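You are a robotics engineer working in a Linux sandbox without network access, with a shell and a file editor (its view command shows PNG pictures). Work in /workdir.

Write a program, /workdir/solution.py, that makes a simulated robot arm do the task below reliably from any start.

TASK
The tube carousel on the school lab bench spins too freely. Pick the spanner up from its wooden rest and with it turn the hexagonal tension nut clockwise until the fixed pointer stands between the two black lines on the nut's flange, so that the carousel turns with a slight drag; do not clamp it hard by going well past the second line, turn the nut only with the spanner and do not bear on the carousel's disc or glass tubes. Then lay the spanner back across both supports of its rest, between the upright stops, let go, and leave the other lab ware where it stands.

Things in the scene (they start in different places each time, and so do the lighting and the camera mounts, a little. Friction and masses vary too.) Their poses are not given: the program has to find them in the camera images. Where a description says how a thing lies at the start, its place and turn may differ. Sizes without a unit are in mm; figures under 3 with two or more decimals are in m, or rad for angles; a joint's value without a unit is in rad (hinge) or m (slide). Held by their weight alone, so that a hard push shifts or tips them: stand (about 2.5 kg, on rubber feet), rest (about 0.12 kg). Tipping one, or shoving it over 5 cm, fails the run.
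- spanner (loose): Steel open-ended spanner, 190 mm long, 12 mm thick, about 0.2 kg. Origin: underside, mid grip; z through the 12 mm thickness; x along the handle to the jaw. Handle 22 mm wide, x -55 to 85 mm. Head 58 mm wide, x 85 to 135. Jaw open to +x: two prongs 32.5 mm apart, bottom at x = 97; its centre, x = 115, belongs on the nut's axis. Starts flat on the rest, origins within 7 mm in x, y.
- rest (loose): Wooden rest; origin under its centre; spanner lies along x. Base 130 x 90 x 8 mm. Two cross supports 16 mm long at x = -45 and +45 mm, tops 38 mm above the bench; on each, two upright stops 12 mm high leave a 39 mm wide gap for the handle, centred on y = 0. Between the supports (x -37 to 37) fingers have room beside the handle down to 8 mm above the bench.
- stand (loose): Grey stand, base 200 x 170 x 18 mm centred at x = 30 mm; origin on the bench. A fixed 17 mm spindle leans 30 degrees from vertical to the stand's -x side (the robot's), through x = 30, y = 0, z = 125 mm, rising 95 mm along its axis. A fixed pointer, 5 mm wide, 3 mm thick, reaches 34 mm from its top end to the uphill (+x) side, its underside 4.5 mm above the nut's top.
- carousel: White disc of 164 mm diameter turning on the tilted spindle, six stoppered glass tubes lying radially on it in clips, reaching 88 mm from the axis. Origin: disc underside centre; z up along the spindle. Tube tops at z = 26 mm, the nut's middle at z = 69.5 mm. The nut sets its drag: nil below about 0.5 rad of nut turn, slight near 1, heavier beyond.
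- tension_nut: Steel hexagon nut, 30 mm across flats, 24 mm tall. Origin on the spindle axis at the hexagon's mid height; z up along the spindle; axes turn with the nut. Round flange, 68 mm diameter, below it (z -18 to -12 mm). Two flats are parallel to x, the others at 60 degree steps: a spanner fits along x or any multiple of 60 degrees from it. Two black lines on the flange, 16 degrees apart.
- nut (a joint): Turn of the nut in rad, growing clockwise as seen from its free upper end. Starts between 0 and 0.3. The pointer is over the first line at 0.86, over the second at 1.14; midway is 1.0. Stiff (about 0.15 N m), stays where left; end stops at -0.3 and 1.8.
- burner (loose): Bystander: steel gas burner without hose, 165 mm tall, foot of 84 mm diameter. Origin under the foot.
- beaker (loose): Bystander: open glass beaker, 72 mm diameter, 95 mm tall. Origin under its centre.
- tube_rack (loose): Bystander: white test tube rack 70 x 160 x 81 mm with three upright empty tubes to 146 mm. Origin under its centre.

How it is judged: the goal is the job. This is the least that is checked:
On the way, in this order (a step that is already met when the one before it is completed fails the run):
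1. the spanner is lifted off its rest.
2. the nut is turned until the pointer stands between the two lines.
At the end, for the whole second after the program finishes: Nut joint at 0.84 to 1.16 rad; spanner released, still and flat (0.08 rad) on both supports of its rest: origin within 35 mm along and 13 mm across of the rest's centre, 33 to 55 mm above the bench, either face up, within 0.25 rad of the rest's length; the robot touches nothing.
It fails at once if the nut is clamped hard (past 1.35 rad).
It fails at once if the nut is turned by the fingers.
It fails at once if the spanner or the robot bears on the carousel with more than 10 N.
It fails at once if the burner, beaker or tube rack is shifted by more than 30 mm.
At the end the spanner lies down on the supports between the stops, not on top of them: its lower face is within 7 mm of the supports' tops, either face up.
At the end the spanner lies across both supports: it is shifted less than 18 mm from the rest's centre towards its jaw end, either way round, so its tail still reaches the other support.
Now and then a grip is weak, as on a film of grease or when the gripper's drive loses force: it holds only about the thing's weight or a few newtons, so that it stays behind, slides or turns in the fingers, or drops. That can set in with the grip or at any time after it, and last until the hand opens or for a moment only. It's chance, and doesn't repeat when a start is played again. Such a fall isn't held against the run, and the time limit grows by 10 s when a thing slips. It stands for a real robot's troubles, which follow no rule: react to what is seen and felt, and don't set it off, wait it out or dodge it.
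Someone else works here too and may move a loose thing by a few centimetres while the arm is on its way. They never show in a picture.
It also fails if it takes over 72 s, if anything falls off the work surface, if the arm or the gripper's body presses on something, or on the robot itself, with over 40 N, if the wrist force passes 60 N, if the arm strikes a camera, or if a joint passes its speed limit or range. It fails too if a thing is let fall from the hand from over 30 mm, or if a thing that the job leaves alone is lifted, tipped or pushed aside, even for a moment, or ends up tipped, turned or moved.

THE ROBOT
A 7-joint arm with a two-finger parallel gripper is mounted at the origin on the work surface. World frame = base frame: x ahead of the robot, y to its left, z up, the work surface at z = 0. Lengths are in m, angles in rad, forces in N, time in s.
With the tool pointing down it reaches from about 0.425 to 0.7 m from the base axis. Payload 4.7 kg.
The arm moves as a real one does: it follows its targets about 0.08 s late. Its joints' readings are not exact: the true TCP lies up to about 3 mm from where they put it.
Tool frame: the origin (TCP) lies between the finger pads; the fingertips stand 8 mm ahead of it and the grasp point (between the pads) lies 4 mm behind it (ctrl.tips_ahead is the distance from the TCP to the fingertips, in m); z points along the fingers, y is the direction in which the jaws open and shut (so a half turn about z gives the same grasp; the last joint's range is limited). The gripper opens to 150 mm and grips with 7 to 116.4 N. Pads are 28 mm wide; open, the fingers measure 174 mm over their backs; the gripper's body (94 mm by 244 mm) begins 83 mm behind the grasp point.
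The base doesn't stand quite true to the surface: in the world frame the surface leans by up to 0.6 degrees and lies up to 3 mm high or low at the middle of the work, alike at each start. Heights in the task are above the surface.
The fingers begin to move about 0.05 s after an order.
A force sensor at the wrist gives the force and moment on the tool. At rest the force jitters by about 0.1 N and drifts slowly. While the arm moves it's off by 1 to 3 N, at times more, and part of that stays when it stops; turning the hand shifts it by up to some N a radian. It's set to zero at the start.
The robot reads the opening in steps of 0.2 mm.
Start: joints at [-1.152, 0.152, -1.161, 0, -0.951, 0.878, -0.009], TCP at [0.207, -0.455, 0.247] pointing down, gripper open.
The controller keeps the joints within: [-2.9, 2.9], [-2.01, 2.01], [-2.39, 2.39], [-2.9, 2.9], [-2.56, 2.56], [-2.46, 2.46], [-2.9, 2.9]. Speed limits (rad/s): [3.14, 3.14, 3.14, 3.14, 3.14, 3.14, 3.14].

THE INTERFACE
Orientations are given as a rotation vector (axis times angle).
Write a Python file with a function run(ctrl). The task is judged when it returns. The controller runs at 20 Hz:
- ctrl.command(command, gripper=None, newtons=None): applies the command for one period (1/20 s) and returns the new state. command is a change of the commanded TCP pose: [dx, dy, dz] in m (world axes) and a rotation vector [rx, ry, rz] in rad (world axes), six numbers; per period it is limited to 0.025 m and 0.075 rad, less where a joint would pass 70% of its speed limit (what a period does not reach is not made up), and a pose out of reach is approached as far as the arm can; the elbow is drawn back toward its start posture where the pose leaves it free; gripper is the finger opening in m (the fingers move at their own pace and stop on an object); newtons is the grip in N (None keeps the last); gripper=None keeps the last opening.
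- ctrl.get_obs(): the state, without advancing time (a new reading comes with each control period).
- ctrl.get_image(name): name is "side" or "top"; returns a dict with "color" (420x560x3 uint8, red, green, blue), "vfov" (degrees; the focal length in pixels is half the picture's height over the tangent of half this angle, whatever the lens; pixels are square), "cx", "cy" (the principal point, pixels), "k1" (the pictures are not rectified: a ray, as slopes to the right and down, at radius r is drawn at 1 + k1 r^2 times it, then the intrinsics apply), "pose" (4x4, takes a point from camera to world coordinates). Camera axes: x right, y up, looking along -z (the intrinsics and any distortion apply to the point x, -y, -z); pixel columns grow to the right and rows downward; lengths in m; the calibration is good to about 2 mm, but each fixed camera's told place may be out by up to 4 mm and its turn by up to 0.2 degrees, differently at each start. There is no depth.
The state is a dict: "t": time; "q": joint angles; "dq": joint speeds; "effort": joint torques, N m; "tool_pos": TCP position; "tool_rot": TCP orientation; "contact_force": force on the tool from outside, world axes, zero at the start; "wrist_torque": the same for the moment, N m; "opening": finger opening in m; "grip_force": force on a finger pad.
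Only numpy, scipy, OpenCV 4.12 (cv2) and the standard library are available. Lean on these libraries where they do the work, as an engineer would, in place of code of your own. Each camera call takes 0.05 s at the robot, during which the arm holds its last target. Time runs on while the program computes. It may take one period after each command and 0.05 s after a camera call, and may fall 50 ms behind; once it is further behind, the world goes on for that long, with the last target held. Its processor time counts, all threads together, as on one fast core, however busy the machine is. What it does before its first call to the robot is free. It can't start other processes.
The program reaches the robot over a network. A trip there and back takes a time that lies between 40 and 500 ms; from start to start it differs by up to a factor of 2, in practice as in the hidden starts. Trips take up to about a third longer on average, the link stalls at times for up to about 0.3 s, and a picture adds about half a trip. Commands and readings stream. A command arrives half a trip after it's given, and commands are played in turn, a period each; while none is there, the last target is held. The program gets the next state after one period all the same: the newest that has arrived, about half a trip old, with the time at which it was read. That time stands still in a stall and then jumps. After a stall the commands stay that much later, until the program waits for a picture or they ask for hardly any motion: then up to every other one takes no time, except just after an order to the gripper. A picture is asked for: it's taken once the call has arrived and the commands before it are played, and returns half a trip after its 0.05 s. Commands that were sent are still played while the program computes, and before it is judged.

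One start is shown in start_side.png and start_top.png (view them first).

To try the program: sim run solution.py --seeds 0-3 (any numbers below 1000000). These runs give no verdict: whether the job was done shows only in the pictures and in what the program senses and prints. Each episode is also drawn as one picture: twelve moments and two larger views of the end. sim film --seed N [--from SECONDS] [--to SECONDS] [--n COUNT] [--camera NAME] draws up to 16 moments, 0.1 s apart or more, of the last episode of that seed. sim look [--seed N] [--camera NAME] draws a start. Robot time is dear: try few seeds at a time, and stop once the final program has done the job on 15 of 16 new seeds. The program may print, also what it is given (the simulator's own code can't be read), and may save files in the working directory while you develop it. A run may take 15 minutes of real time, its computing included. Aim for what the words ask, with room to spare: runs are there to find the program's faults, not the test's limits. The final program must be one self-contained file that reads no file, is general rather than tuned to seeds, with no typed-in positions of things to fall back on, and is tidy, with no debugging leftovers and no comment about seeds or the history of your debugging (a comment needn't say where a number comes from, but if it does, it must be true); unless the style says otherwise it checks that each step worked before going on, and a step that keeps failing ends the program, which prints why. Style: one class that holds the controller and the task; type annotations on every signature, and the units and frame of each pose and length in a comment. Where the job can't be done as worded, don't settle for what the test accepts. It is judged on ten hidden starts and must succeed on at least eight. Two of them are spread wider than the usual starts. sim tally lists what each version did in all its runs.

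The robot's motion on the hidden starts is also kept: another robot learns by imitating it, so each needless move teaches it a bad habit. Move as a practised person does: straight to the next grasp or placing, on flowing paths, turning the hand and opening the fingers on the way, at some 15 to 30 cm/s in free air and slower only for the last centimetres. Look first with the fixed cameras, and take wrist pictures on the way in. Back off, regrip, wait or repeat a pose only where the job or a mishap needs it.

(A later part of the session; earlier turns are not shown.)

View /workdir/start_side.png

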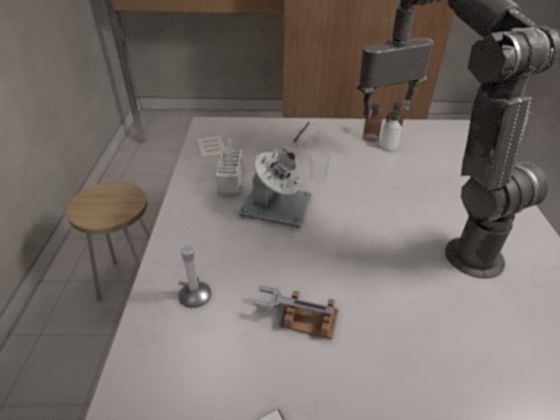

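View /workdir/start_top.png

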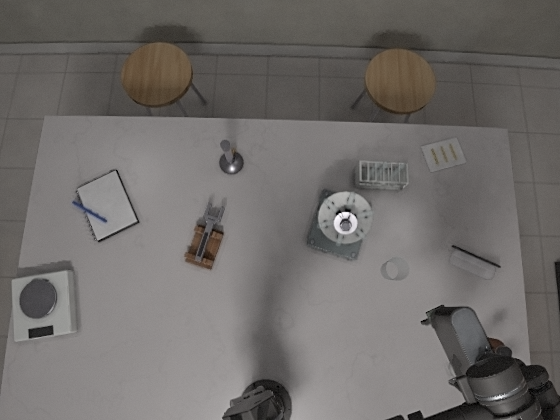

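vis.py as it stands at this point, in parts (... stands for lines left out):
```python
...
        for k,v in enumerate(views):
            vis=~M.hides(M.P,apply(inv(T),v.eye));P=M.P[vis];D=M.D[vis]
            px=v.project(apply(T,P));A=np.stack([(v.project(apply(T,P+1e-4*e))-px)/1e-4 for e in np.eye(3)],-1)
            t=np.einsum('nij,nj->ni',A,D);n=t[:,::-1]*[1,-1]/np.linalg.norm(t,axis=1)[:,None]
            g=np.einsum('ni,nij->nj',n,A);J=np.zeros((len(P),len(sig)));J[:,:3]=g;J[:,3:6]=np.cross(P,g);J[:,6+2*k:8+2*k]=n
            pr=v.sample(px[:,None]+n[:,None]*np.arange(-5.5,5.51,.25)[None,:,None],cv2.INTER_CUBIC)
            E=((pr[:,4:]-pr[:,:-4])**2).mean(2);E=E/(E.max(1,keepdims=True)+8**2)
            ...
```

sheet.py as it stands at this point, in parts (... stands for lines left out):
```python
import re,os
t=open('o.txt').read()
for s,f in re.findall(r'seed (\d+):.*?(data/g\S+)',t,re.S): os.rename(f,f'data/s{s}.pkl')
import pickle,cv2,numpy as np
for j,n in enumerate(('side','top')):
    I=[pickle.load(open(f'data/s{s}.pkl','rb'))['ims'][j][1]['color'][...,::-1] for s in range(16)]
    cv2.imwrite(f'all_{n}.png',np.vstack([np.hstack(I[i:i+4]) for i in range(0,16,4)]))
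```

```bash
cd /workdir; cat > solution.py <<'E'
"""Set the carousel's tension nut with the spanner, then lay the spanner back on its rest.

Things are found by fitting their edges to both fixed cameras. The held spanner is measured in
the same pictures as the thing it is about to meet, so that camera and arm errors cancel, and
the wrist force guides the last millimetres.

Units are m, rad, N and s unless a comment says mm. A pose is a 4x4 matrix that takes points
from a thing's own frame to the frame named in its comment; "world" is the robot's base frame.
"""
from __future__ import annotations

from collections import Counter
from itertools import product
from types import SimpleNamespace
from typing import Any, Callable, Sequence

import cv2
import numpy as np
from scipy.ndimage import convolve1d
from scipy.spatial.transform import Rotation

Array = np.ndarray
Shape = SimpleNamespace     # edge points, tangents and convex solids; m, the thing's own frame
View = SimpleNamespace      # a picture with its calibration and the pixels the arm leaves free
Sighting = SimpleNamespace  # pose (world), shifts (each camera's error there, pixels), score
Obstacle = tuple[Array, Array, bool]  # centre pose (world), half sizes (m), is it a cylinder

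inv = np.linalg.inv
norm = np.linalg.norm
MM = 1e-3


# ---------------------------------------------------------------- geometry

def pose(position: Sequence[float] = (0, 0, 0), turn: Sequence[float] = (0, 0, 0)) -> Array:
    """Pose from a position (m) and a rotation vector (rad), both in the parent frame."""
    result = np.eye(4)
    result[:3, :3] = cv2.Rodrigues(np.array(turn, float))[0]
    result[:3, 3] = position
    return result


def transform(frame: Array, points: Array) -> Array:
    """Points (n x 3, m) of a frame, or of each of a stack of frames, in the parent frame."""
    return points @ np.swapaxes(frame[..., :3, :3], -1, -2) + frame[..., None, :3, 3]


def raised(frame: Array, height: float) -> Array:
    """A world pose moved up by height (m)."""
    return pose((0, 0, height)) @ frame


def yaw_of(frame: Array) -> float:
    """Heading (rad) of a pose's x axis about its parent's z axis."""
    return float(np.arctan2(frame[1, 0], frame[0, 0]))


def wrap(angle: float) -> float:
    """The same angle (rad) between -pi and pi."""
    return (angle + np.pi) % (2 * np.pi) - np.pi


def difference(goal: Array, start: Array) -> Array:
    """Shift (m) and rotation vector (rad) from start to goal, in their parent's axes."""
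    turn = Rotation.from_matrix(goal[:3, :3] @ start[:3, :3].T).as_rotvec()
    return np.r_[goal[:3, 3] - start[:3, 3], turn]


def close(a: Array, b: Array, distance: float, angle: float) -> bool:
    """Whether two poses in one frame agree within a distance (m) and an angle (rad)."""
    change = difference(a, b)
    return bool(norm(change[:3]) < distance and norm(change[3:]) < angle)


def rectangle(x0: float, x1: float, y0: float, y1: float) -> Array:
    """Anticlockwise corners, in the unit and frame of the arguments."""
    return np.array([(x0, y0), (x1, y0), (x1, y1), (x0, y1)], float)


def circle(radius: float, corners: int) -> Array:
    """Anticlockwise corners about the origin, in the unit of the radius."""
    angles = np.arange(corners) * 2 * np.pi / corners
    return radius * np.c_[np.cos(angles), np.sin(angles)]


def mirrored(half: Sequence[tuple[float, float]]) -> Array:
    """A polygon from the corners of its -y half, in their unit and frame."""
    corners = np.array(half, float)
    return np.vstack([corners, corners[::-1] * (1, -1)])


def prism(polygon: Array, z0: float, z1: float, edges: str = "", step: float = 4,
          frame: Array = np.eye(4)) -> Shape:
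    """A polygon extruded from z0 to z1 (all in mm, in frame, a pose in the thing's frame).

    The named edges ("top", "bottom", "upright") get a point every step mm. A prism with
    thickness must be convex, and hides what lies behind it.
    """
    low, high = (transform(frame, np.c_[polygon, np.full(len(polygon), z)] * MM) for z in (z0, z1))
    ends = {"top": (high, np.roll(high, -1, 0)), "bottom": (low, np.roll(low, -1, 0)),
            "upright": (low, high)}
    points, tangents, solids = [], [], []
    for name in edges.split():
        for a, b in zip(*ends[name]):
            count = max(1, round(norm(b - a) / (step * MM)))
            points += [a + (i + 0.5) / count * (b - a) for i in range(count)]
            tangents += [(b - a) / norm(b - a)] * count
    if z1 > z0:
        up = frame[:3, 2]
        sides = np.cross(np.roll(high, -1, 0) - high, up)
        normals = np.vstack([sides / norm(sides, axis=1, keepdims=True), up, -up])
        solids.append((normals, (normals * np.vstack([high, high[0], low[0]])).sum(1)))
    return Shape(points=np.reshape(points, (-1, 3)), tangents=np.reshape(tangents, (-1, 3)),
                 solids=solids)


def join(*parts: Shape) -> Shape:
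    """One shape from parts given in the same frame."""
    return Shape(points=np.vstack([part.points for part in parts]),
                 tangents=np.vstack([part.tangents for part in parts]),
                 solids=[solid for part in parts for solid in part.solids])


def hidden(shape: Shape, frame: Array, points: Array, eye: Array) -> Array:
    """Which points the shape at frame hides from the eye (all in world, m)."""
    points, eye = transform(inv(frame), points), transform(inv(frame), eye[None])
    result = np.zeros(len(points), bool)
    for normals, offsets in shape.solids:
        rate = normals @ (eye - points).T + 1e-12
        crossing = (offsets[:, None] - 0.2 * MM - normals @ points.T) / rate
        enters = np.where(rate < 0, crossing, 0).max(0)
        result |= enters < np.where(rate > 0, crossing, 1).min(0)
    return result


def obstacle(frame: Array, centre: Sequence[float], size: Sequence[float],
             cylinder: bool = False) -> Obstacle:
    """A box or a cylinder along z, from its centre and size (mm) in frame, a world pose."""
    return frame @ pose(np.array(centre) * MM), np.array(size) * MM / 2, cylinder


def clearance(frames: Array, points: Array, obstacles: Sequence[Obstacle]) -> Array:
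    """For each world pose, the least distance (m) from its own-frame points to an obstacle."""
    least = np.ones(len(frames))
    for centre, half, cylinder in obstacles:
        x, y, z = np.abs(transform(inv(centre) @ frames, points)).T
        across = [np.sqrt(x * x + y * y) - half[0]] if cylinder else [x - half[0], y - half[1]]
        beyond = np.array(across + [z - half[2]])
        distance = norm(np.maximum(beyond, 0), axis=0) + np.minimum(beyond.max(0), 0)
        least = np.minimum(least, distance.min(0))
    return least


# ---------------------------------------------------------------- the things (sizes in mm)

SPINDLE = pose((0.030, 0, 0.125), (0, -np.pi / 6, 0))  # m, stand frame; z up the spindle
CAROUSEL = SPINDLE @ pose((0, 0, 0.003))               # m, stand frame; the disc's underside
NUT = CAROUSEL @ pose((0, 0, 0.0695))                  # m, stand frame; the nut at zero turn

STAND_OUTLINE = join(prism(rectangle(-70, 130, -85, 85), 15, 15, "top", 20),
                     prism(circle(82, 28), 6, 6, "top", 20, CAROUSEL))
STAND = join(prism(rectangle(-70, 130, -85, 85), 3, 16, "top bottom", 6),
             prism(rectangle(40, 95, -25, 25), 16, 120),
             prism(circle(82, 48), 1, 7, "top bottom", 6, CAROUSEL),
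             prism(circle(34, 48), -18, -12, "top", 4, NUT),
             prism(circle(16, 12), -12, 12, frame=NUT),
             prism(circle(12, 16), 14, 19, "top", 4, NUT),
             prism(rectangle(0, 36, -4, 4), 16, 20, frame=NUT))

STOPS = [rectangle(x - 8, x + 8, y - 6, y + 6) for x in (-45, 45) for y in (-25.5, 25.5)]
REST_OUTLINE = prism(rectangle(-65, 65, -45, 45), 5, 5, "top", 8)
REST = join(prism(rectangle(-65, 65, -45, 45), 0, 8, "top bottom"),
            *[prism(rectangle(x - 8, x + 8, -42, 42), 8, 38, "top upright", 5) for x in (-45, 45)],
            *[prism(stop, 38, 50, "top upright", 6) for stop in STOPS])

PROFILE = mirrored([(-55, -11), (70, -11), (88, -29), (135, -29), (135, -16.25), (97, -16.25)])
INLAY = rectangle(-39, 39, -5, 5)
SPANNER_OUTLINE = join(prism(PROFILE, 12, 12, "top", 9), prism(INLAY, 12, 12, "top", 9))
SPANNER = join(prism(PROFILE, 12, 12, "top", 3), prism(PROFILE, 0, 0, "top", 3),
               prism(INLAY, 12, 12, "top", 3), prism(rectangle(-55, 97, -11, 11), 0, 12),
               prism(mirrored([(70, -11), (88, -29), (97, -29)]), 0, 12),
               prism(rectangle(88, 135, 16.25, 29), 0, 12),
               prism(rectangle(88, 135, -29, -16.25), 0, 12))
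JAW = pose((0.115, 0, 0.006))  # m, spanner frame; the point that belongs at the nut's middle
PRONG_TIPS = 0.135             # m, along the spanner's x
HANDLE_WIDTH = 0.022           # m
SUPPORT_TOP = 0.038            # m, rest frame

BURNER_OUTLINE = join(prism(circle(42, 28), 4, 4, "top", 20),
                      prism(circle(10, 8), 164, 164, "top", 20))
BEAKER_OUTLINE = join(prism(circle(36, 24), 95, 95, "top", 20),
                      prism(circle(35, 16), 4, 4, "top", 20))
RACK_OUTLINE = prism(rectangle(-35, 35, -80, 80), 80, 80, "top", 12)

NUT_START = (0.0, 0.3)  # rad clockwise, the range the nut starts in
NUT_GOAL = 1.0          # rad clockwise, pointer midway between the lines
LINE_OFFSET = 0.14      # rad from midway to either line
JAW_PLAY = 0.17         # rad the jaw turns from square before it drives the flats

# ---------------------------------------------------------------- the robot

PERIOD = 0.05          # s
TRAVEL_SPEED = 0.28    # m/s
TURN_SPEED = 1.0       # rad/s
OPEN = 0.056           # m between the pads when passing the handle
FIRM, LOOSE = 80, 7    # N of grip: to work the spanner, and to let it pivot in the fingers
HOVER = 0.045          # m above a grasp or a placing, where the cameras check it
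GRASP_BEHIND = 0.004   # m from the TCP back to the middle of the pads

# Per joint: axis, link length along z (m) and the link's half widths (m), in the link's frame.
LINKS = [((0, 0, 1), 0.241, (0.09, 0.09)), ((0, 1, 0), 0.342, (0.08, 0.14)),
         ((0, -1, 0), 0.186, (0.07, 0.09)), ((0, 0, 1), 0.186, (0.055, 0.07)),
         ((0, -1, 0), 0.115, (0.055, 0.11)), ((0, 1, 0), 0.130, (0.035, 0.035))]
SHOULDER = np.array([0, 0, 0.241])  # m, world
WRIST = np.array([[0, 0, -0.354]])  # m, tool frame
WRIST_SPAN = (0.31, 0.77)           # m from shoulder to wrist with the elbow well within range

# The gripper's body and the bracket on it: x, y and z ranges in mm, tool frame.
HAND_BOXES = [((-32, 32), (-122, 122), (-200, -87)), ((-68, -32), (-18, 18), (-125, -87))]
HAND_POINTS = join(*[prism(rectangle(x0 - 4, x1 + 4, y0 - 4, y1 + 4), *z, "top upright", 18)
                     for (x0, x1), (y0, y1), z in HAND_BOXES]).points  # m, tool frame
FINGER_POINTS = join(*[prism(rectangle(-14, 14, y - 6, y + 6), -40, 8, "top upright", 14)
                       for y in (-34, 34)]).points                     # m, tool frame, open


def grasp_pose(along: float, pitch: float, roll: float = 0.0) -> Array:
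    """Tool pose in the spanner frame, with the pads at x = along (m) on the handle.

    The hand leans towards the jaw by pitch, and to the side by roll (rad).
    """
    return (pose((along, 0, JAW[2, 3]), (roll, 0, 0)) @ pose(turn=(0, np.pi + pitch, 0))
            @ pose((0, 0, GRASP_BEHIND)))


def grasp_values(grasp: Array) -> tuple[float, float]:
    """The along (m) and pitch (rad) of a tool pose in the spanner frame."""
    pads = grasp @ pose((0, 0, -GRASP_BEHIND))
    return float(pads[0, 3]), float(np.arctan2(-grasp[0, 2], -grasp[2, 2]))


def overreach(tools: Array) -> Array:
    """How far (m) each world tool pose lies outside the arm's comfortable reach."""
    span = norm(transform(tools, WRIST)[:, 0] - SHOULDER, axis=1)
    return np.abs(span - np.clip(span, *WRIST_SPAN))


def arm_boxes(state: dict[str, Any]) -> list[Array]:
    """Corners (m, world) of boxes that cover the arm, the hand and the fingers."""
    boxes, frame = [], np.eye(4)
    for angle, (axis, length, (x, y)) in zip(state["q"], LINKS):
        frame = frame @ pose(turn=np.array(axis) * angle)
        boxes.append(transform(frame, np.array(list(product((-x, x), (-y, y), (-x, length + x))))))
        frame = frame @ pose((0, 0, length))
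    gap = state["opening"] / MM / 2
    fingers = [((-16, 16), (side * gap, side * (gap + 18)), (-90, 9)) for side in (-1, 1)]
    tool = pose(state["tool_pos"], state["tool_rot"])
    return boxes + [transform(tool, np.array(list(product(*box))) * MM)
                    for box in HAND_BOXES + fingers]


def to_coordinates(tool: Array) -> Array:
    """A world tool pose as x, y, z (m), tilt about world x and y, and heading (rad).

    The heading is unwrapped about the arm's direction, as the last joint needs it.
    """
    axis = np.array([tool[1, 2], -tool[0, 2], 0])
    tilt = axis / max(norm(axis), 1e-9) * np.arctan2(norm(axis), -tool[2, 2])
    outward = np.arctan2(tool[1, 3], tool[0, 3])
    heading = outward + wrap(yaw_of(pose(turn=-tilt) @ tool) + np.pi - outward)
    return np.r_[tool[:3, 3], tilt[:2], heading]


def to_poses(coordinates: Array) -> Array:
    """World tool poses from rows as made by to_coordinates."""
    tools = np.tile(np.eye(4), (len(coordinates), 1, 1))
    tools[:, :3, 3] = coordinates[:, :3]
    tools[:, :3, :3] = (Rotation.from_rotvec(coordinates[:, 3:] * (1, 1, 0))
                        * Rotation.from_rotvec(coordinates[:, 3:] * (0, 0, 1))
                        * Rotation.from_rotvec((0, np.pi, 0))).as_matrix()
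    return tools


def trajectory(start: Array, legs: Sequence[tuple[Array, float]], blend: float = 0.4) -> Array:
    """World tool poses, one a period, along legs of (world tool pose, speed in m/s).

    The start, the stop and the corners are rounded over blend (s).
    """
    knots = np.array([to_coordinates(tool) for tool in [start] + [leg[0] for leg in legs]])
    steps = np.diff(knots, axis=0)
    spans = np.maximum(norm(steps[:, :3], axis=1) / [leg[1] for leg in legs],
                       norm(steps[:, 3:], axis=1) / TURN_SPEED)
    times = np.r_[0, np.cumsum(spans + 1e-6)]
    half = round(blend / 2 / PERIOD)
    ticks = np.arange(1 - half, np.ceil(times[-1] / PERIOD) + half + 1) * PERIOD
    samples = np.column_stack([np.interp(ticks, times, column) for column in knots.T])
    window = np.hanning(2 * half + 3)
    return to_poses(convolve1d(samples, window / window.sum(), axis=0, mode="nearest"))


def route(start: Array, goal: Array, points: Array, obstacles: Sequence[Obstacle]) -> Array:
    """A short arched trajectory between world tool poses that keeps points (m, tool) clear."""
    a, b = to_coordinates(start), to_coordinates(goal)
    if norm((b - a)[:2]) < 0.08 and norm((b - a)[3:]) < 0.6:
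        return trajectory(start, [(goal, TRAVEL_SPEED)])
    inward = -(a + b)[:2] / norm((a + b)[:2])
    options = []
    for height, lead, bow in product((0.15, 0.19, 0.23, 0.28, 0.33), (0.2, 0.0), (0, 0.05, 0.1)):
        vias = np.array([a + lead * (b - a), b - lead * (b - a)])
        vias[:, :2] += bow * inward                  # m towards the robot's base
        vias[:, 2] = np.maximum(vias[:, 2], height)  # m, world
        options.append(vias)
    lengths = [norm(np.diff(np.vstack([a, vias, b])[:, :3], axis=0), axis=1).sum()
               for vias in options]
    at_ends = clearance(np.array([start, goal]), points, obstacles) - 2 * MM
    best, least = None, np.inf
    for index in np.argsort(lengths):
        legs = [(tool, TRAVEL_SPEED) for tool in [*to_poses(options[index]), goal]]
        path = trajectory(start, legs, blend=0.6)
        tools = path[::3]
        from_ends = norm(tools[:, None, :3, 3] - [a[:3], b[:3]], axis=2)
        wanted = np.minimum((at_ends + 0.15 * from_ends).min(1), 0.03)  # m
        lack = (np.maximum(wanted - clearance(tools, points, obstacles), 0).max()
                + max(overreach(tools).max() - 0.02, 0))
        if lack < least:
            best, least = path, lack
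        if lack == 0:
            break
    return best


# ---------------------------------------------------------------- vision

BENCH_CENTRE, BENCH_HALF = (0.55, 0.0), (0.33, 0.52)  # m, world; the area that is searched
ON_BENCH = (0.02, 0.02, 0.002, 0.005, 0.005, 0.2)     # m and rad a standing thing's fit may move
IN_HAND = (0.008, 0.005, 0.005, 0.015, 0.06, 0.012)   # the same for the held spanner
LYING = (0.02, 0.02, 0.006, 0.08, 0.08, 0.2)          # the same for a fallen spanner
SEEN = 0.42                                           # least fit score of a thing that is there


def project(view: View, points: Array) -> Array:
    """Pixels (column, row) of world points (m)."""
    local = points @ view.from_world[:3, :3].T + view.from_world[:3, 3]
    slopes = local[..., :2] / local[..., 2:] * (-1, 1)
    return slopes * (1 + view.k1 * (slopes ** 2).sum(-1, keepdims=True)) * view.focal + view.centre


def sample(image: Array, pixels: Array, mode: int = cv2.INTER_LINEAR) -> Array:
    """An image's values on a two-dimensional array of pixels (column, row)."""
    return cv2.remap(image, pixels.astype(np.float32), None, mode, borderMode=cv2.BORDER_REPLICATE)


def make_view(picture: dict[str, Any], state: dict[str, Any]) -> View:
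    """Prepare a picture taken with the arm in the given state."""
    colour = picture["color"].astype(np.float32)
    red, green, blue = cv2.split(colour)
    grey = (red + green + blue) / 3 + 15
    view = View(colour=colour, channels={"grey": np.log(grey), "wood": (red - blue) / grey},
                eye=picture["pose"][:3, 3], from_world=inv(picture["pose"]), k1=picture["k1"],
                focal=len(colour) / 2 / np.tan(np.radians(picture["vfov"]) / 2),
                centre=np.array([picture["cx"], picture["cy"]]), free=np.ones_like(grey))
    for corners in arm_boxes(state):
        hull = cv2.convexHull(project(view, corners).round().astype(np.int32))
        cv2.fillConvexPoly(view.free, hull, 0)
    return view


def edge_layer(views: Sequence[View], channel: str, origin: Array, size: Array, cell: float,
               height: float) -> Array:
    """The views' edges on a level grid, as complex numbers at twice the edge normal's angle.

    The grid has size (x, y) cells of cell m from origin (m, world) and lies at height (m).
    """
    coarse = 8
    xs, ys = (start + ((np.arange(count // coarse + 1) + 0.5) * coarse - 0.5) * cell
              for start, count in zip(origin, size))
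    grid = np.dstack([*np.meshgrid(xs, ys), np.full((len(ys), len(xs)), height)])
    layer = np.zeros(size[::-1], np.complex64)
    for view in views:
        pixels = cv2.resize(project(view, grid), None, fx=coarse, fy=coarse)[:size[1], :size[0]]
        image = cv2.GaussianBlur(sample(view.channels[channel], pixels), (0, 0), 0.8)
        slope = (cv2.Sobel(image, -1, 1, 0) + 1j * cv2.Sobel(image, -1, 0, 1)) / 8
        layer += slope * slope * (sample(view.free, pixels) / (np.abs(slope) ** 2 + 0.025 ** 2))
    return layer / len(views)


def search(views: Sequence[View], outline: Shape, trials: Sequence[Array], half: Sequence[float],
           cell: float, channel: str = "grey") -> list[Array]:
    """Slide each trial pose (world) by up to half (m in x, y) to where the outline fits best.

    The trials share their x and y and move in steps of cell (m). Returns them best first.
    """
    reach = np.ceil(np.array(half) / cell).astype(int)
    margin = int(norm(outline.points, axis=1).max() / cell) + 2
    origin = trials[0][:2, 3] - (reach + margin) * cell
    columns, rows = 2 * reach + 1
    layers, found, scores = {}, [], []
    for trial in trials:
        cells = np.rint((transform(trial, outline.points) - np.r_[origin + reach * cell, 0]) / cell)
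        normals = -(outline.tangents @ trial[:2, :3].T @ (1, 1j)) ** 2
        total = np.zeros((rows, columns), np.float32)
        for (x, y, z), normal in zip(cells.astype(int).tolist(), normals.tolist()):
            if z not in layers:
                layer = edge_layer(views, channel, origin, 2 * (reach + margin) + 1, cell, z * cell)
                layers[z] = layer.real.copy(), layer.imag.copy()
            for part, weight in zip(layers[z], (normal.real, normal.imag)):
                cv2.scaleAdd(part[y:y + rows, x:x + columns], weight, total, total)
        _, score, _, peak = cv2.minMaxLoc(total)
        found.append(pose((*((peak - reach) * cell), 0)) @ trial)
        scores.append(score)
    return [found[index] for index in np.argsort(scores)[::-1]]


def rank(views: Sequence[View], outline: Shape, trials: Array, shifts: Array) -> Array:
    """Trial poses (world), best first by the contrast across the outline."""
    points = transform(trials, outline.points)
    ahead = transform(trials, outline.points + MM * outline.tangents)
    scores = np.zeros(len(trials))
    for view, shift in zip(views, shifts):
        pixels = project(view, points) + shift
        along = project(view, ahead) + shift - pixels
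        along /= norm(along, axis=2, keepdims=True)
        image = cv2.GaussianBlur(view.channels["grey"], (0, 0), 0.8)
        across, lengthwise = ((sample(image, pixels + step) - sample(image, pixels - step)) ** 2
                              for step in (along[..., ::-1] * (1, -1), along))
        contrast = (across - lengthwise) / (across + lengthwise + 0.05 ** 2)
        scores += (contrast * sample(view.free, pixels)).sum(1)
    return trials[np.argsort(-scores)]


def find_edges(view: View, shape: Shape, frame: Array, shift: Array, offsets: Array,
               others: Sequence[tuple[Shape, Array]]) -> tuple[Array, Array, Array]:
    """Look for edges at offsets (pixels) across the visible edges of a shape at frame (world).

    Returns per point: the edge strength at each offset, the point's motion across its edge
    (pixels per m and rad of the shape's own frame), and the edge's normal in the picture.
    """
    world = transform(frame, shape.points)
    pixels = project(view, world) + shift
    visible = sample(view.free, pixels[None])[0] > 0.99
    for other, other_frame in [(shape, frame), *others]:
        visible[visible] = ~hidden(other, other_frame, world[visible], view.eye)
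    if not visible.any():
        return np.zeros((0, len(offsets))), np.zeros((0, 6)), np.zeros((0, 2))
    pixels = pixels[visible, None]
    rates = (project(view, world[visible, None] + MM * frame[:3, :3].T) + shift - pixels) / MM
    along = np.einsum("ni,nij->nj", shape.tangents[visible], rates)
    normals = along[:, ::-1] * (1, -1) / norm(along, axis=1, keepdims=True)
    motion = np.einsum("nij,nj->ni", rates, normals)
    outer, inner = (sample(view.colour, pixels + normals[:, None] * (offsets[:, None] + side),
                           cv2.INTER_CUBIC) for side in (0.5, -0.5))
    power = np.einsum("nij,nij->ni", outer - inner, outer - inner) / 3
    power /= power.max(1, keepdims=True) + 8 ** 2
    peaks = (power > np.roll(power, 1, 1)) & (power >= np.roll(power, -1, 1)) & (power > 0.03)
    peaks[:, [0, -1]] = False
    return np.sqrt(power) * peaks, np.c_[motion, np.cross(shape.points[visible], motion)], normals


def fit(views: Sequence[View], shape: Shape, frame: Array, freedom: Sequence[float],
        shifts: Array | None = None, others: Sequence[tuple[Shape, Array]] = ()) -> Sighting:
    """Refine a shape's world pose on the edges in the views.

    freedom is the expected error (m, rad) along and about the shape's axes. The cameras' shifts
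    (pixels) are fitted too unless given. others are shapes at world poses that may hide it.
    """
    offsets = np.arange(-5, 5.01, 0.25)
    prior = np.r_[freedom, np.full(2 * len(views), 1.0 if shifts is None else 1e-3)] ** -2.0
    shifts = np.zeros((len(views), 2)) if shifts is None else shifts
    moved, support = np.zeros(len(prior)), np.zeros(0)
    for width in (1.8, 1.0, 0.6):  # pixels within which an edge attracts a point
        edges = [find_edges(view, shape, frame, shift, offsets, others)
                 for view, shift in zip(views, shifts)]
        strength = np.vstack([edge[0] for edge in edges])
        jacobian = np.vstack([np.c_[motion, np.kron(unit, normals)]
                              for unit, (_, motion, normals) in zip(np.eye(len(views)), edges)])
        step = np.zeros(len(prior))
        for _ in range(5):
            pull = strength * np.exp(-0.5 * ((offsets - (jacobian @ step)[:, None]) / width) ** 2)
            support = pull.sum(1)
            weighted = jacobian.T * (2 * support / (support + 0.5))
            step = np.linalg.solve(weighted @ jacobian + np.diag(prior),
                                   weighted @ (pull @ offsets / (support + 1e-9)) - prior * moved)
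        moved += step
        frame = frame @ pose(step[:3], step[3:6])
        shifts = shifts + step[6:].reshape(-1, 2)
    return Sighting(pose=frame, shifts=shifts, score=support.sum() / max(len(support), 80))


def best_of(sightings: Sequence[Sighting]) -> Sighting:
    """The sighting with the highest score."""
    return sightings[int(np.argmax([sighting.score for sighting in sightings]))]


def turned(frame: Array, span: float, step: float) -> list[Array]:
    """Copies of a world pose turned about its own z axis by -span to span (rad)."""
    return [frame @ pose(turn=(0, 0, angle)) for angle in np.arange(-span, span + step / 2, step)]


def track(views: Sequence[View], shape: Shape, outline: Shape, channel: str, last: Sighting,
          spanner: Array) -> Sighting:
    """Find a standing thing again, though moved a little or behind the spanner (world pose)."""
    others = [(SPANNER, spanner)]
    again = fit(views, shape, last.pose, ON_BENCH, last.shifts, others)
    if again.score < 0.85 * last.score or not close(again.pose, last.pose, 2.5 * MM, 0.03):
        starts = search(views, outline, turned(last.pose, 0.48, 0.06), (0.08, 0.08), 0.004, channel)
        again = best_of([again] + [fit(views, shape, start, ON_BENCH, last.shifts, others)
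                                   for start in starts[:3]])
    unmoved = close(again.pose, last.pose, 2.5 * MM, 0.03)
    return last if unmoved or again.score < SEEN else again


def find_bystanders(views: Sequence[View], stand: Array, rest: Array) -> list[Obstacle]:
    """The burner, beaker and tube rack, looked for away from the stand and rest (world poses)."""
    views = [View(**{**vars(view), "free": view.free.copy()}) for view in views]
    for view, (shape, frame) in product(views, ((STAND, stand), (REST, rest))):
        pixels = project(view, transform(frame, shape.points)).round().astype(np.int32)
        cv2.fillConvexPoly(view.free, cv2.convexHull(pixels), 0)
    middle = pose((*BENCH_CENTRE, 0))
    burner = search(views, BURNER_OUTLINE, [middle], BENCH_HALF, 0.004)[0]
    beaker = search(views, BEAKER_OUTLINE, [middle], BENCH_HALF, 0.004)[0]
    rack = search(views, RACK_OUTLINE, turned(middle, np.pi / 2, 0.1), BENCH_HALF, 0.005)[0]
    return [obstacle(burner, (0, 0, 83), (36, 36, 166), True),
            obstacle(burner, (0, 0, 20), (90, 90, 40), True),
            obstacle(beaker, (0, 0, 48), (76, 76, 96), True),
            obstacle(rack, (0, 0, 73), (70, 160, 146))]


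def read_nut(view: View, stand: Array, shift: Array, low: float, high: float) -> float | None:
    """The nut's turn (rad) between low and high from its two lines, or None if they don't show.

    stand is the stand's world pose, shift the camera's error there (pixels).
    """
    step = 0.01
    angles = np.arange(-np.pi, np.pi, step)
    radii = np.arange(23, 32, 1.0)[:, None] * MM
    flange = np.dstack(np.broadcast_arrays(radii * np.cos(angles), radii * np.sin(angles), -0.012))
    points = transform(stand @ NUT, flange.reshape(-1, 3))
    pixels = (project(view, points) + shift).reshape(len(radii), -1, 2)
    grey = sample(view.channels["grey"], pixels, cv2.INTER_CUBIC)
    visible = sample(view.free, pixels) * ~hidden(STAND, stand, points, view.eye).reshape(grey.shape)
    half = round(LINE_OFFSET / step)
    darkness = np.minimum(np.roll(grey, half, 1), np.roll(grey, -half, 1)) - grey
    line = (np.clip(darkness, -0.25, 0.25) * visible).sum(0) / np.maximum(visible.sum(0), 4)
    first, second = np.roll(line, half), np.roll(line, -half)
    pair = (first + second) / 4 + np.minimum(first, second) / 2
    turns = NUT_GOAL - angles
    pair[(turns < low) | (turns > high)] = 0
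    if pair.max() < 0.025:
        return None
    near = np.abs(turns - turns[pair.argmax()]) < LINE_OFFSET
    return float(np.average(turns, weights=near * np.maximum(pair - pair.max() / 2, 0)))


# ---------------------------------------------------------------- the task

class NutTask:
    """Holds the controller and does the job. Each step returns None, or what went wrong."""

    TRIES = 4  # failures of one step that end the program

    def __init__(self, ctrl: Any) -> None:
        self.ctrl = ctrl
        self.state: dict[str, Any] = ctrl.get_obs()
        self.target: Array = self.tool()          # commanded tool pose, world
        self.forces: list[Array] = []             # recent wrist forces, N, world axes
        self.views: list[View] = []               # the latest side and top views
        self.stand: Sighting | None = None
        self.rest: Sighting | None = None
        self.bystanders: list[Obstacle] = []
        self.spanner: Array | None = None         # where it was last known to be, world
        self.grasp: Array | None = None           # tool pose in the spanner frame while held
        self.slipped = False                      # the spanner has moved in the present grip
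        self.nut_turn = float(np.mean(NUT_START))  # rad clockwise
        self.nut_set = False

    def run(self) -> None:
        """Take whichever step the state of the job calls for, until it is done."""
        failures: Counter[str] = Counter()
        while step := self.next_step():
            problem = step()
            if problem:
                failures[step.__name__] += 1
                print(f"{step.__name__}: {problem}")
                if failures[step.__name__] >= self.TRIES:
                    print(f"Stopped: {step.__name__} failed {self.TRIES} times.")
                    return
        print(f"Done: the nut stands at {self.nut_turn:.2f} rad and the spanner is on its rest.")

    def next_step(self) -> Callable[[], str | None] | None:
        """The step to take now, or None when the job is done."""
        if self.spanner is None:
            return self.survey
        if self.grasp is None:
            return None if self.nut_set and self.spanner_seated() else self.pick_up
        if self.slipped:
            return self.set_down
        return self.lay_back if self.nut_set else self.set_nut

    # ------------------------------------------------------------ moving and feeling

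    def tool(self) -> Array:
        """The measured tool pose, world."""
        return pose(self.state["tool_pos"], self.state["tool_rot"])

    def force(self, periods: int = 2) -> Array:
        """The wrist force (N, world axes) averaged over the last periods."""
        return np.mean(self.forces[-periods:], axis=0)

    def hand_empty(self) -> bool:
        """Whether the fingers have shut further than the spanner would let them."""
        return self.state["opening"] < 0.008

    def command(self, tool: Array, opening: float | None = None,
                newtons: float | None = None) -> bool:
        """Command a world tool pose and an opening (m) for a period; was the reading new?"""
        before = self.state["t"]
        self.state = self.ctrl.command(difference(tool, self.target), opening, newtons)
        self.target = tool
        self.forces = self.forces[-9:] + [self.state["contact_force"]]
        return self.state["t"] > before

    def creep(self, tool: Array) -> None:
        """Command a world tool pose near contact, and hold it while the link is stalled."""
        for _ in range(10):
            if self.command(tool):
                return

    def follow(self, path: Array, limit: float = 18, opening: float | None = None) -> bool:
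        """Follow world tool poses; stop short if the force changes by limit (N) or on a drop."""
        unloaded = self.force(4)
        for index, tool in enumerate(path):
            self.command(tool, opening)
            if norm(self.force() - unloaded) > limit:
                self.shift_to(self.tool())
                return False
            if self.grasp is not None:
                if self.hand_empty():
                    self.shift_to(path[min(index + 2, len(path) - 1)])
                    return False
                self.spanner = self.tool() @ inv(self.grasp)
        return True

    def shift_to(self, tool: Array) -> None:
        """Make a short unguarded move to a world tool pose, to brake or to ease a contact."""
        for step in trajectory(self.target, [(tool, 0.15)], blend=0.1):
            self.command(step)

    def travel(self, goal: Array) -> bool:
        """Go through free air to a world tool pose, setting an empty hand's opening on the way."""
        empty = self.grasp is None
        load = FINGER_POINTS if empty else transform(inv(self.grasp), SPANNER.points[::6])
        path = route(self.target, goal, np.vstack([HAND_POINTS, load]), self.obstacles())
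        return self.follow(path, opening=OPEN if empty else None)

    def close_fingers(self) -> bool:
        """Shut the fingers; is the handle between them?"""
        for _ in range(24):
            self.command(self.target, 0.0, FIRM)
            if self.hand_empty():
                return False
            if self.state["grip_force"] > FIRM / 2 and self.state["opening"] < HANDLE_WIDTH + MM:
                break
        return abs(self.state["opening"] - HANDLE_WIDTH) < 4 * MM

    def let_go(self) -> None:
        """Open the fingers, rise clear and see where the spanner lies."""
        self.grasp, self.slipped = None, False
        for _ in range(20):
            self.command(self.target, OPEN, FIRM)
            if self.state["opening"] > HANDLE_WIDTH + 6 * MM:
                break
        self.follow(trajectory(self.target, [(raised(self.target, HOVER + 0.02), 0.2)]))
        self.look()
        self.find_loose_spanner()

    # ------------------------------------------------------------ seeing

    def look(self) -> None:
        """Take both pictures, and adopt the measured pose if the arm stands off its target."""
        pictures = [self.ctrl.get_image(name) for name in ("side", "top")]
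        self.state = self.ctrl.get_obs()
        self.forces = [self.state["contact_force"]]
        self.views = [make_view(picture, self.state) for picture in pictures]
        if not close(self.tool(), self.target, 4 * MM, 0.015):
            self.target = self.tool()

    def track_rest(self) -> None:
        """Update the rest's pose from the latest views."""
        self.rest = track(self.views, REST, REST_OUTLINE, "wood", self.rest, self.spanner)

    def track_stand(self) -> None:
        """Update the stand's pose from the latest views."""
        self.stand = track(self.views, STAND, STAND_OUTLINE, "grey", self.stand, self.spanner)

    def spanner_on_rest(self) -> Sighting:
        """The best fit of a spanner lying across the rest, either way round."""
        seat = self.rest.pose @ pose((0, 0, SUPPORT_TOP))
        trials = turned(seat, 0.15, 0.05) + turned(seat @ pose(turn=(0, 0, np.pi)), 0.15, 0.05)
        starts = search(self.views, SPANNER_OUTLINE, trials, (0.02, 0.02), 0.0025)
        return best_of([fit(self.views, SPANNER, start, ON_BENCH, self.rest.shifts,
                            [(REST, self.rest.pose)]) for start in starts[:2]])

    def find_loose_spanner(self) -> bool:
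        """Find the spanner on its rest, or else fallen near where it was last known to be."""
        self.track_rest()
        found = self.spanner_on_rest()
        if found.score < SEEN + 0.1:
            # Height of its origin (m) and pitch (rad): flat, or propped on the stand or the rest.
            lies = [(0, 0), (0.018, 0), (0.014, 0.1), (0.007, -0.12), (0.030, 0.22),
                    (0.044, 0.33), (0.058, 0.44), (0.016, -0.3), (0.026, -0.48)]
            trials = [level @ pose(turn=(0, pitch, 0)) for height, pitch in lies
                      for level in turned(pose((*self.spanner[:2, 3], height)), np.pi, 0.07)]
            starts = search(self.views, SPANNER_OUTLINE, trials, (0.2, 0.2), 0.003)
            others = [(REST, self.rest.pose), (STAND, self.stand.pose)]
            found = best_of([found] + [fit(self.views, SPANNER, start, LYING, self.rest.shifts,
                                           others) for start in starts[:10]])
        if found.score >= SEEN:
            self.spanner = found.pose
        return found.score >= SEEN

    def measure_grasp(self, near: Sighting) -> str | None:
        """Measure the held spanner with the camera shifts of a thing nearby; has it slipped?"""
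        if self.hand_empty():
            self.slipped = True
            return "the spanner has left the fingers"
        tool = self.tool()
        expected = tool @ inv(self.grasp)  # spanner pose, world
        others = [(STAND, self.stand.pose)]
        found = fit(self.views, SPANNER, expected, IN_HAND, near.shifts, others)
        if found.score < SEEN + 0.1 or not close(found.pose, expected, 0.008, 0.05):
            grasps = [grasp_pose(along, pitch) for along in np.arange(-0.055, 0.075, 0.004)
                      for pitch in np.arange(-2.2, 0.8, 0.03)]
            starts = rank(self.views, SPANNER_OUTLINE, tool @ inv(grasps), near.shifts)
            found = best_of([found] + [fit(self.views, SPANNER, start, IN_HAND, near.shifts, others)
                                       for start in starts[:6]])
        self.spanner, self.grasp = found.pose, inv(found.pose) @ tool
        if not close(found.pose, expected, 0.015, 0.15):
            self.slipped = True
            return "the spanner has slipped in the fingers"
        return None

    def spanner_seated(self) -> bool:
        """Whether the spanner lies flat across both supports, between the stops."""
        local = inv(self.rest.pose) @ self.spanner  # spanner pose, rest frame
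        x, y, z = local[:3, 3] * np.sign([local[0, 0], 1, 1])
        return bool(-0.025 < x < 0.013 and abs(y) < 0.011 and abs(z - SUPPORT_TOP) < 0.006
                    and abs(local[1, 0]) < 0.2 and abs(local[2, 0]) < 0.07)

    # ------------------------------------------------------------ planning

    def obstacles(self) -> list[Obstacle]:
        """Everything that stands on the bench."""
        stand, rest = self.stand.pose, self.rest.pose
        return self.bystanders + [obstacle(stand, (30, 0, 9), (200, 170, 18)),
                                  obstacle(stand, (60, 0, 65), (80, 60, 130)),
                                  obstacle(stand @ CAROUSEL, (0, 0, 13), (176, 176, 26), True),
                                  obstacle(stand @ NUT, (0, 0, -10), (70, 70, 66), True),
                                  obstacle(rest, (0, 0, 4), (130, 90, 8)),
                                  obstacle(rest, (45, 0, 25), (16, 86, 50)),
                                  obstacle(rest, (-45, 0, 25), (16, 86, 50))]

    def at_nut(self, grasp: Array, heading: float, back: float) -> Array:
        """World tool pose with the jaw back (m) short of the nut's axis.

        heading (rad) is the spanner's turn about the spindle, anticlockwise from the pointer.
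        """
        jaw = self.stand.pose @ NUT @ pose(turn=(0, 0, heading)) @ pose((-back, 0, 0))
        return jaw @ inv(JAW) @ grasp

    def standoff(self, grasp: Array, heading: float) -> Array:
        """World tool pose before the nut, from which a drooping jaw would miss the tubes."""
        spindle = (self.stand.pose @ NUT)[:3, 2]
        return pose(0.055 * spindle) @ self.at_nut(grasp, heading, 0.068)

    def choose_flats(self, grasp: Array) -> tuple[float, float]:
        """The best pair of flats for a grasp, as their heading (rad) at zero turn, and its cost."""
        points = np.vstack([HAND_POINTS, transform(inv(grasp), SPANNER.points[::6])])
        choices, costs = (0.0, np.pi / 3), []
        for flats in choices:
            sweep = np.linspace(flats - self.nut_turn, flats - NUT_GOAL - JAW_PLAY, 7)
            ends = (sweep[0], flats - NUT_GOAL)
            tools = np.array([self.at_nut(grasp, heading, 0) for heading in sweep]
                             + [self.at_nut(grasp, heading, 0.05) for heading in ends]
                             + [self.standoff(grasp, heading) for heading in ends])
            crowding = max(0.035 - clearance(tools, points, self.bystanders).min(), 0)  # m
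            twist = abs(wrap(yaw_of(self.stand.pose) + sweep.mean() - yaw_of(self.rest.pose)))
            way = norm(tools[-2:, :3, 3] - self.rest.pose[:3, 3], axis=1).sum()  # m
            costs.append(200 * crowding + 100 * overreach(tools).max() + 0.5 * twist + way)
        return choices[int(np.argmin(costs))], min(costs)

    def choose_pitch(self) -> float:
        """The least lean (rad) of the hand towards the jaw with which the nut is in reach."""
        pitches = np.arange(0, 0.55, 0.08)
        costs = [self.choose_flats(grasp_pose(0.015, pitch))[1] + 3 * pitch for pitch in pitches]
        return float(pitches[np.argmin(costs)])

    def choose_grasp(self, pitch: float) -> tuple[float, float]:
        """Where along the handle (m, spanner frame) and with what roll (rad) the hand has room."""
        obstacles = self.obstacles()
        places = np.arange(-0.040, 0.056, 0.002)
        tools = np.array([self.spanner @ grasp_pose(along, pitch) for along in places])
        crowding = np.maximum(0.008 - clearance(tools, FINGER_POINTS, obstacles), 0)
        along = float(places[np.argmin(20 * crowding + np.abs(places - 0.016))])
        return along, self.choose_roll(self.spanner, grasp_pose(along, pitch))

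    def choose_roll(self, spanner: Array, grasp: Array) -> float:
        """The least roll (rad) about a spanner (world pose) that keeps the hand's body clear."""
        rolls = np.arange(-8, 9) * 0.05
        tools = np.array([spanner @ JAW @ pose(turn=(roll, 0, 0)) @ inv(JAW) @ grasp
                          for roll in rolls])
        crowding = np.maximum(0.006 - clearance(tools, HAND_POINTS, self.obstacles()), 0)
        return float(rolls[np.argmin(100 * crowding + np.abs(rolls))])

    def plan_grasp(self, lean: float) -> tuple[Array, Array, bool]:
        """Plan to take the lying spanner with the hand leaning (rad) towards its jaw.

        Returns the tool pose (world), the resulting grasp (tool pose, spanner frame), and
        whether the fingertips will be at the bench.
        """
        slope = float(np.arcsin(self.spanner[2, 0]))  # rad, jaw up
        pitch = float(np.clip(lean, slope - 0.5, slope + 0.5))
        along, roll = self.choose_grasp(pitch)
        tool = self.spanner @ grasp_pose(along, pitch, roll)
        bench = self.rest.pose[2, 3]  # m, world
        lift = max(bench + MM - transform(tool, FINGER_POINTS)[:, 2].min(), 0)
        coordinates = to_coordinates(raised(tool, lift))
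        outward = np.arctan2(tool[1, 3], tool[0, 3])
        coordinates[5] = np.clip(coordinates[5], outward - 2.75, outward + 2.75)
        return to_poses(coordinates[None])[0], raised(grasp_pose(along, pitch), lift), lift > 0

    def plan_placing(self) -> Array:
        """World tool pose that seats the held spanner with the fingers between the supports."""
        along, _ = grasp_values(self.grasp)
        x = float(np.clip(-0.004, -0.015 - along, 0.015 - along))  # m, rest frame
        seat = self.rest.pose @ pose((x, 0, SUPPORT_TOP))
        roll = self.choose_roll(seat, self.grasp)
        seat = raised(seat, abs(np.sin(roll)) * HANDLE_WIDTH / 2)
        return seat @ JAW @ pose(turn=(roll, 0, 0)) @ inv(JAW) @ self.grasp

    def free_spot(self) -> Array:
        """A world pose for the spanner flat on the bench, near the hand and with room round it."""
        here = to_coordinates(self.target)
        bench = self.rest.pose[2, 3]  # m, world
        steps = np.arange(-0.24, 0.25, 0.04)
        spots = np.array([pose((here[0] + x, here[1] + y, bench), (0, 0, here[5]))
                          for x, y in product(steps, steps)])
        grasp = grasp_pose(0.016, 0)
        points = np.vstack([transform(grasp, np.vstack([HAND_POINTS, FINGER_POINTS])[::2]),
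                            SPANNER.points[::10]])
        crowding = np.maximum(0.04 - clearance(spots, points, self.obstacles()), 0)
        radius = norm(spots[:, :2, 3], axis=1)
        awkward = np.abs(radius - np.clip(radius, 0.36, 0.62))
        return spots[np.argmin(20 * (crowding + awkward) + norm(spots[:, :2, 3] - here[:2], axis=1))]

    # ------------------------------------------------------------ the steps

    def survey(self) -> str | None:
        """Find everything while the arm is out of the way."""
        self.look()
        trials = turned(pose((*BENCH_CENTRE, 0)), np.pi / 2, 0.08)
        stands = search(self.views, STAND_OUTLINE, trials, BENCH_HALF, 0.007)
        rests = search(self.views, REST_OUTLINE, trials, BENCH_HALF, 0.005, "wood")
        self.stand = best_of([fit(self.views, STAND, start, ON_BENCH) for start in stands[:2]])
        self.rest = best_of([fit(self.views, REST, start, ON_BENCH) for start in rests[:2]])
        spanner = self.spanner_on_rest()
        for name, found in (("stand", self.stand), ("rest", self.rest), ("spanner", spanner)):
            if found.score < SEEN:
                return f"the {name} is not to be seen"
        self.spanner = spanner.pose
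        self.bystanders = find_bystanders(self.views, self.stand.pose, self.rest.pose)
        turn = read_nut(self.views[1], self.stand.pose, self.stand.shifts[1],
                        NUT_START[0] - 0.08, NUT_START[1] + 0.08)
        if turn is not None:
            self.nut_turn = float(np.clip(turn, *NUT_START))
        return None

    def pick_up(self) -> str | None:
        """Take the spanner by its handle and lift it."""
        lean = 0.0 if self.nut_set else self.choose_pitch()
        tool, grasp, at_bench = self.plan_grasp(lean)
        for _ in range(3):
            if not close(raised(tool, HOVER), self.target, 0.025, 0.1):
                arrived = self.travel(raised(tool, HOVER))
                self.look()
                if not arrived:
                    return "the hand met something on its way"
            if not self.find_loose_spanner():
                self.stand_back()
                return "the spanner is not where it was"
            self.track_stand()
            tool, grasp, at_bench = self.plan_grasp(lean)
            if close(raised(tool, HOVER), self.target, 0.07, 0.5):
                break
        if not self.descend(tool, feel=at_bench):
            self.let_go()
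            return "the fingers met something above the handle"
        if at_bench:
            self.shift_to(raised(self.target, 1.5 * MM))
        if not self.close_fingers():
            self.let_go()
            return "the fingers missed the handle"
        self.grasp, taken_at, lay_at = grasp, self.target, self.spanner
        self.follow(trajectory(self.target, [(raised(self.target, HOVER), 0.15)]))
        self.look()
        problem = self.measure_grasp(self.rest)
        if problem:
            if not self.hand_empty():
                self.command(self.target, 0.0, LOOSE)
                self.follow(trajectory(self.target, [(taken_at, 0.05)]), limit=12)
            self.spanner = lay_at
            self.let_go()
        else:
            self.slipped = not -0.02 < grasp_values(grasp)[0] < 0.032
        return problem

    def descend(self, tool: Array, feel: bool) -> bool:
        """Come down on a world tool pose; with feel, until it touches. Did it get there?"""
        legs = [(raised(tool, 0.028), 0.15)]
        if not feel:
            return self.follow(trajectory(self.target, legs + [(tool, 0.06)]), limit=9)
        legs += [(raised(tool, 0.004), 0.05), (raised(tool, -0.006), 0.014)]
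        self.follow(trajectory(self.target, legs), limit=4.5)
        return bool(self.target[2, 3] < tool[2, 3] + 0.007)

    def stand_back(self) -> None:
        """Take the empty hand out of the cameras' way, and look for the spanner."""
        self.grasp, self.slipped = None, False
        here = to_coordinates(self.target)
        outward = np.arctan2(here[1], here[0])
        outward += 0.45 if here[1] > self.views[1].eye[1] else -0.45
        aside = np.array([[0.42 * np.cos(outward), 0.42 * np.sin(outward), 0.26, 0, 0, outward]])
        self.travel(to_poses(aside)[0])
        self.look()
        self.find_loose_spanner()

    def set_down(self) -> str | None:
        """Give up a bad grip: lay the spanner flat on the bench, jaw first, to take it anew."""
        if not self.hand_empty():
            spot = self.free_spot()
            along, pitch = grasp_values(self.grasp)
            lean = max(pitch, 0.0)
            flat = spot @ grasp_pose(along, lean)  # tool pose, world
            flat = raised(flat, spot[2, 3] + 3 * MM - transform(flat, FINGER_POINTS)[:, 2].min())
            length = PRONG_TIPS - along            # m from the pads to the prongs' tips
            if self.travel(raised(flat, length + 0.02)):
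                self.look()
                self.measure_grasp(self.rest)
                droop = float(np.clip(lean - grasp_values(self.grasp)[1], 0, np.pi / 2))
                arc = [pose(spot[:3, :3] @ (1 - np.cos(angle), 0, np.sin(angle)) * length) @ flat
                       for angle in np.linspace(droop, 0, 8)]
                self.follow(trajectory(self.target, [(raised(arc[0], 0.015), 0.15),
                                                     (raised(arc[0], -0.01), 0.03)]), limit=5)
                self.command(self.target, 0.0, LOOSE)
                self.follow(trajectory(self.target, [(tool, 0.08) for tool in arc[1:]]))
            if not self.hand_empty():
                if self.target[2, 3] > flat[2, 3] + 0.015:
                    return "the spanner met something above the bench"
                self.spanner = spot
                self.let_go()
                return None
        self.grasp, self.slipped = None, False
        self.follow(trajectory(self.target, [(raised(self.target, HOVER), 0.2)]), opening=OPEN)
        self.look()
        if not self.find_loose_spanner():
            self.stand_back()
        return None

    def set_nut(self) -> str | None:
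        """Put the jaw on the nut, turn it to the marks, draw it off and read the marks."""
        flats, _ = self.choose_flats(self.grasp)
        for _ in range(3):
            arrived = self.travel(self.standoff(self.grasp, flats - self.nut_turn))
            self.look()
            self.track_stand()
            if problem := self.measure_grasp(self.stand):
                return problem
            if not arrived:
                return "the hand met something on its way"
            if close(self.standoff(self.grasp, flats - self.nut_turn), self.target, 0.05, 0.12):
                break
        engaged = self.engage(flats - self.nut_turn)
        turned_fully = engaged and self.turn_nut(flats)
        self.withdraw()
        self.look()
        problem = self.measure_grasp(self.stand)
        self.track_stand()
        seen = read_nut(self.views[1], self.stand.pose, self.stand.shifts[1], -0.1, 1.35)
        if seen is not None:
            self.nut_turn = seen
        trusted = seen is not None or (turned_fully and not problem)
        self.nut_set = trusted and abs(self.nut_turn - NUT_GOAL) < 0.1
        if problem or self.nut_set:
            return problem
        return f"the nut stands at {self.nut_turn:.2f} rad" if engaged else "the jaw would not go on"

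    def engage(self, heading: float) -> bool:
        """Slide the jaw on to the nut along a heading (rad), stepping aside if a prong butts."""
        touch, past, seated = 0.035, 0.025, 0.003  # m short of the axis: corners near, passed, home
        home = self.at_nut(self.grasp, heading, 0)           # tool pose, world
        axes = (home @ inv(self.grasp))[:3, :3]              # the spanner's axes, world
        lever = PRONG_TIPS - grasp_values(self.grasp)[0]     # m from the pads to the prongs' tips
        legs = [(0.052, 0.12), (touch, 0.035), (past, 0.011), (seated, 0.025)]
        aside = trim = 0.0  # m along the spanner's y: the nut's offset as felt, the arm's error
        unloaded, torque, zeroed = self.force(), self.state["wrist_torque"], False
        for _ in range(5):
            start = pose(-axes[:, 1] * (aside + trim)) @ self.target
            for tool in trajectory(start, [(self.at_nut(self.grasp, heading, back), speed)
                                           for back, speed in legs], blend=0.3):
                self.creep(pose(axes[:, 1] * (aside + trim)) @ tool)
                x, y, z = (self.state["tool_pos"] - home[:3, 3]) @ axes
                if not zeroed and x > -touch - MM:
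                    unloaded, torque, zeroed = self.force(4), self.state["wrist_torque"], True
                push = (self.force() - unloaded) @ axes
                if self.hand_empty() or norm(push) > 7 or (zeroed and push[0] < -2.5):
                    break
                if zeroed and abs(push[1]) > 1:
                    aside += 0.06 * MM * push[1]
                elif abs(z) < 4 * MM:
                    trim += 0.1 * (aside - y)
            else:
                return True
            if zeroed and x > -0.008 and not self.hand_empty():
                self.shift_to(pose(-2 * MM * axes[:, 0]) @ self.tool())
                return True
            if not zeroed or self.hand_empty():
                break
            self.creep(self.target)
            spin = -(self.state["wrist_torque"] - torque) @ home[:3, 2]
            push = (self.force(1) - unloaded) @ axes
            self.shift_to(pose(axes[:, 1] * (aside + trim)) @ self.at_nut(self.grasp, heading,
                                                                          3 * MM - x))
            aside += 1.8 * MM * np.sign(spin - lever * push[1] * -(home[:3, 2] @ axes[:, 2]))
            legs = [(2 * MM - x, 0.01), (max(min(past, -x - 3 * MM), seated), 0.011), legs[-1]]
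        self.shift_to(self.tool())
        return False

    def turn_nut(self, flats: float) -> bool:
        """Swing the engaged spanner until the nut is at its goal, then ease it off the flats.

        flats is the heading (rad) that the gripped flats have at zero turn.
        """
        nut = self.stand.pose @ NUT  # world
        way = np.sign(NUT_GOAL - self.nut_turn)
        start = yaw_of(inv(nut) @ self.target @ inv(self.grasp))
        end = flats - NUT_GOAL - way * JAW_PLAY
        pivot = (inv(self.grasp) @ JAW @ pose((0.003, 0, 0)))[:3, 3] * (1, 0, 1)  # m, tool frame
        centre = transform(self.target, pivot[None])[0]                          # m, world
        headings = [*np.linspace(start, end + way * 0.06, 24)[1:], end, end + way * 0.02,
                    end + way * 0.8 * JAW_PLAY]
        speeds = [0.065] * 23 + [0.025, 0.008, 0.05]
        legs = [(pose(centre, nut[:3, 2] * (heading - start)) @ pose(-centre) @ self.target, speed)
                for heading, speed in zip(headings, speeds)]
        unloaded, give = self.force(4), np.zeros(3)  # N and m, world
        for tool in trajectory(self.target, legs, blend=0.3):
            self.creep(pose(give) @ tool)
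            push = self.force() - unloaded
            if self.hand_empty() or norm(push) > 12:
                self.shift_to(self.tool())
                return False
            self.spanner = self.tool() @ inv(self.grasp)
            square = flats - yaw_of(inv(nut) @ self.spanner)
            self.nut_turn = float(np.clip(self.nut_turn, square - JAW_PLAY, square + JAW_PLAY))
            sideways = push @ tool[:3, 1]
            give += 0.08 * MM * (sideways - np.clip(sideways, -1, 1)) * tool[:3, 1]
        return True

    def withdraw(self) -> None:
        """Draw the jaw straight off the nut and rise to the standoff."""
        spanner = self.target @ inv(self.grasp)               # world
        jaw = inv(self.stand.pose @ NUT) @ spanner @ JAW      # frame of the nut at zero turn
        back = max(0.05 - norm(jaw[:2, 3]), 0)                # m still to go along the handle
        legs = [(pose(-back * spanner[:3, 0]) @ self.target, 0.06),
                (self.standoff(self.grasp, yaw_of(jaw)), 0.15)]
        self.follow(trajectory(self.target, legs, blend=0.3), limit=14)

    def lay_back(self) -> str | None:
        """Lay the spanner across its rest, let go and check how it lies."""
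        for _ in range(3):
            arrived = self.travel(raised(self.plan_placing(), HOVER))
            self.look()
            self.track_rest()
            if problem := self.measure_grasp(self.rest):
                return problem
            if not arrived:
                return "the hand met something on its way"
            tool = self.plan_placing()
            if close(raised(tool, HOVER), self.target, 0.07, 0.5):
                break
        if not self.descend(tool, feel=True):
            return "the spanner met something above the supports"
        self.let_go()
        return None if self.spanner_seated() else "the spanner does not lie across both supports"


def run(ctrl: Any) -> None:
    """Do the job with the given controller."""
    cv2.setNumThreads(1)
    NutTask(ctrl).run()
E
cat > t4.py <<'E'
import solution as S, pickle, numpy as np, cv2, time
from solution import *
np.set_printoptions(suppress=True,linewidth=200,precision=3)
cv2.setNumThreads(1)
class C:
    def __init__(s,d): s.d=d
    def get_obs(s): return s.d['obs']
    def get_image(s,n): return dict(s.d['ims'])[n]
I=[]
for s in range(16):
    k=NutTask(C(pickle.load(open(f'data/s{s}.pkl','rb'))));t=time.process_time();r=k.survey();t1=time.process_time()
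    if r: print(s,r,k.stand.score,k.rest.score,k.spanner_on_rest().score);continue
    p=k.choose_pitch();tool,g,_=k.plan_grasp(p);route(k.target,raised(tool,HOVER),HAND_POINTS,k.obstacles());t2=time.process_time()
    l=inv(k.rest.pose)@k.spanner
    print(s,np.array([t1-t,t2-t1,k.stand.score,k.rest.score,k.spanner_on_rest().score]),l[:3,3]*1e3,round(yaw_of(l),3),'nut',read_nut(k.views[1],k.stand.pose,k.stand.shifts[1],-.1,1.35),round(k.nut_turn,3),'pitch',p,np.array(k.choose_flats(g)),np.array(k.choose_grasp(p)))
    v=k.views[1];im=v.colour[...,::-1].astype(np.uint8).copy()
    for T,h,c in k.bystanders:
        P=prism(circle(h[0]*1e3,12) if c else rectangle(-h[0],h[0],-h[1],h[1])*1e3,-h[2]*1e3,h[2]*1e3,'top bottom').points
        for q in project(v,transform(T,P)).round().astype(int): cv2.circle(im,tuple(q.tolist()),0,(0,0,255))
    for q in project(v,transform(k.spanner,SPANNER_OUTLINE.points)).round().astype(int): cv2.circle(im,tuple(q.tolist()),0,(0,255,0))
    I.append(im[90:330,100:500])
cv2.imwrite('z.png',np.vstack([np.hstack((I+I)[i:i+4]) for i in range(0,16,4)]))
E
OMP_NUM_THREADS=1 python3 t4.py
```

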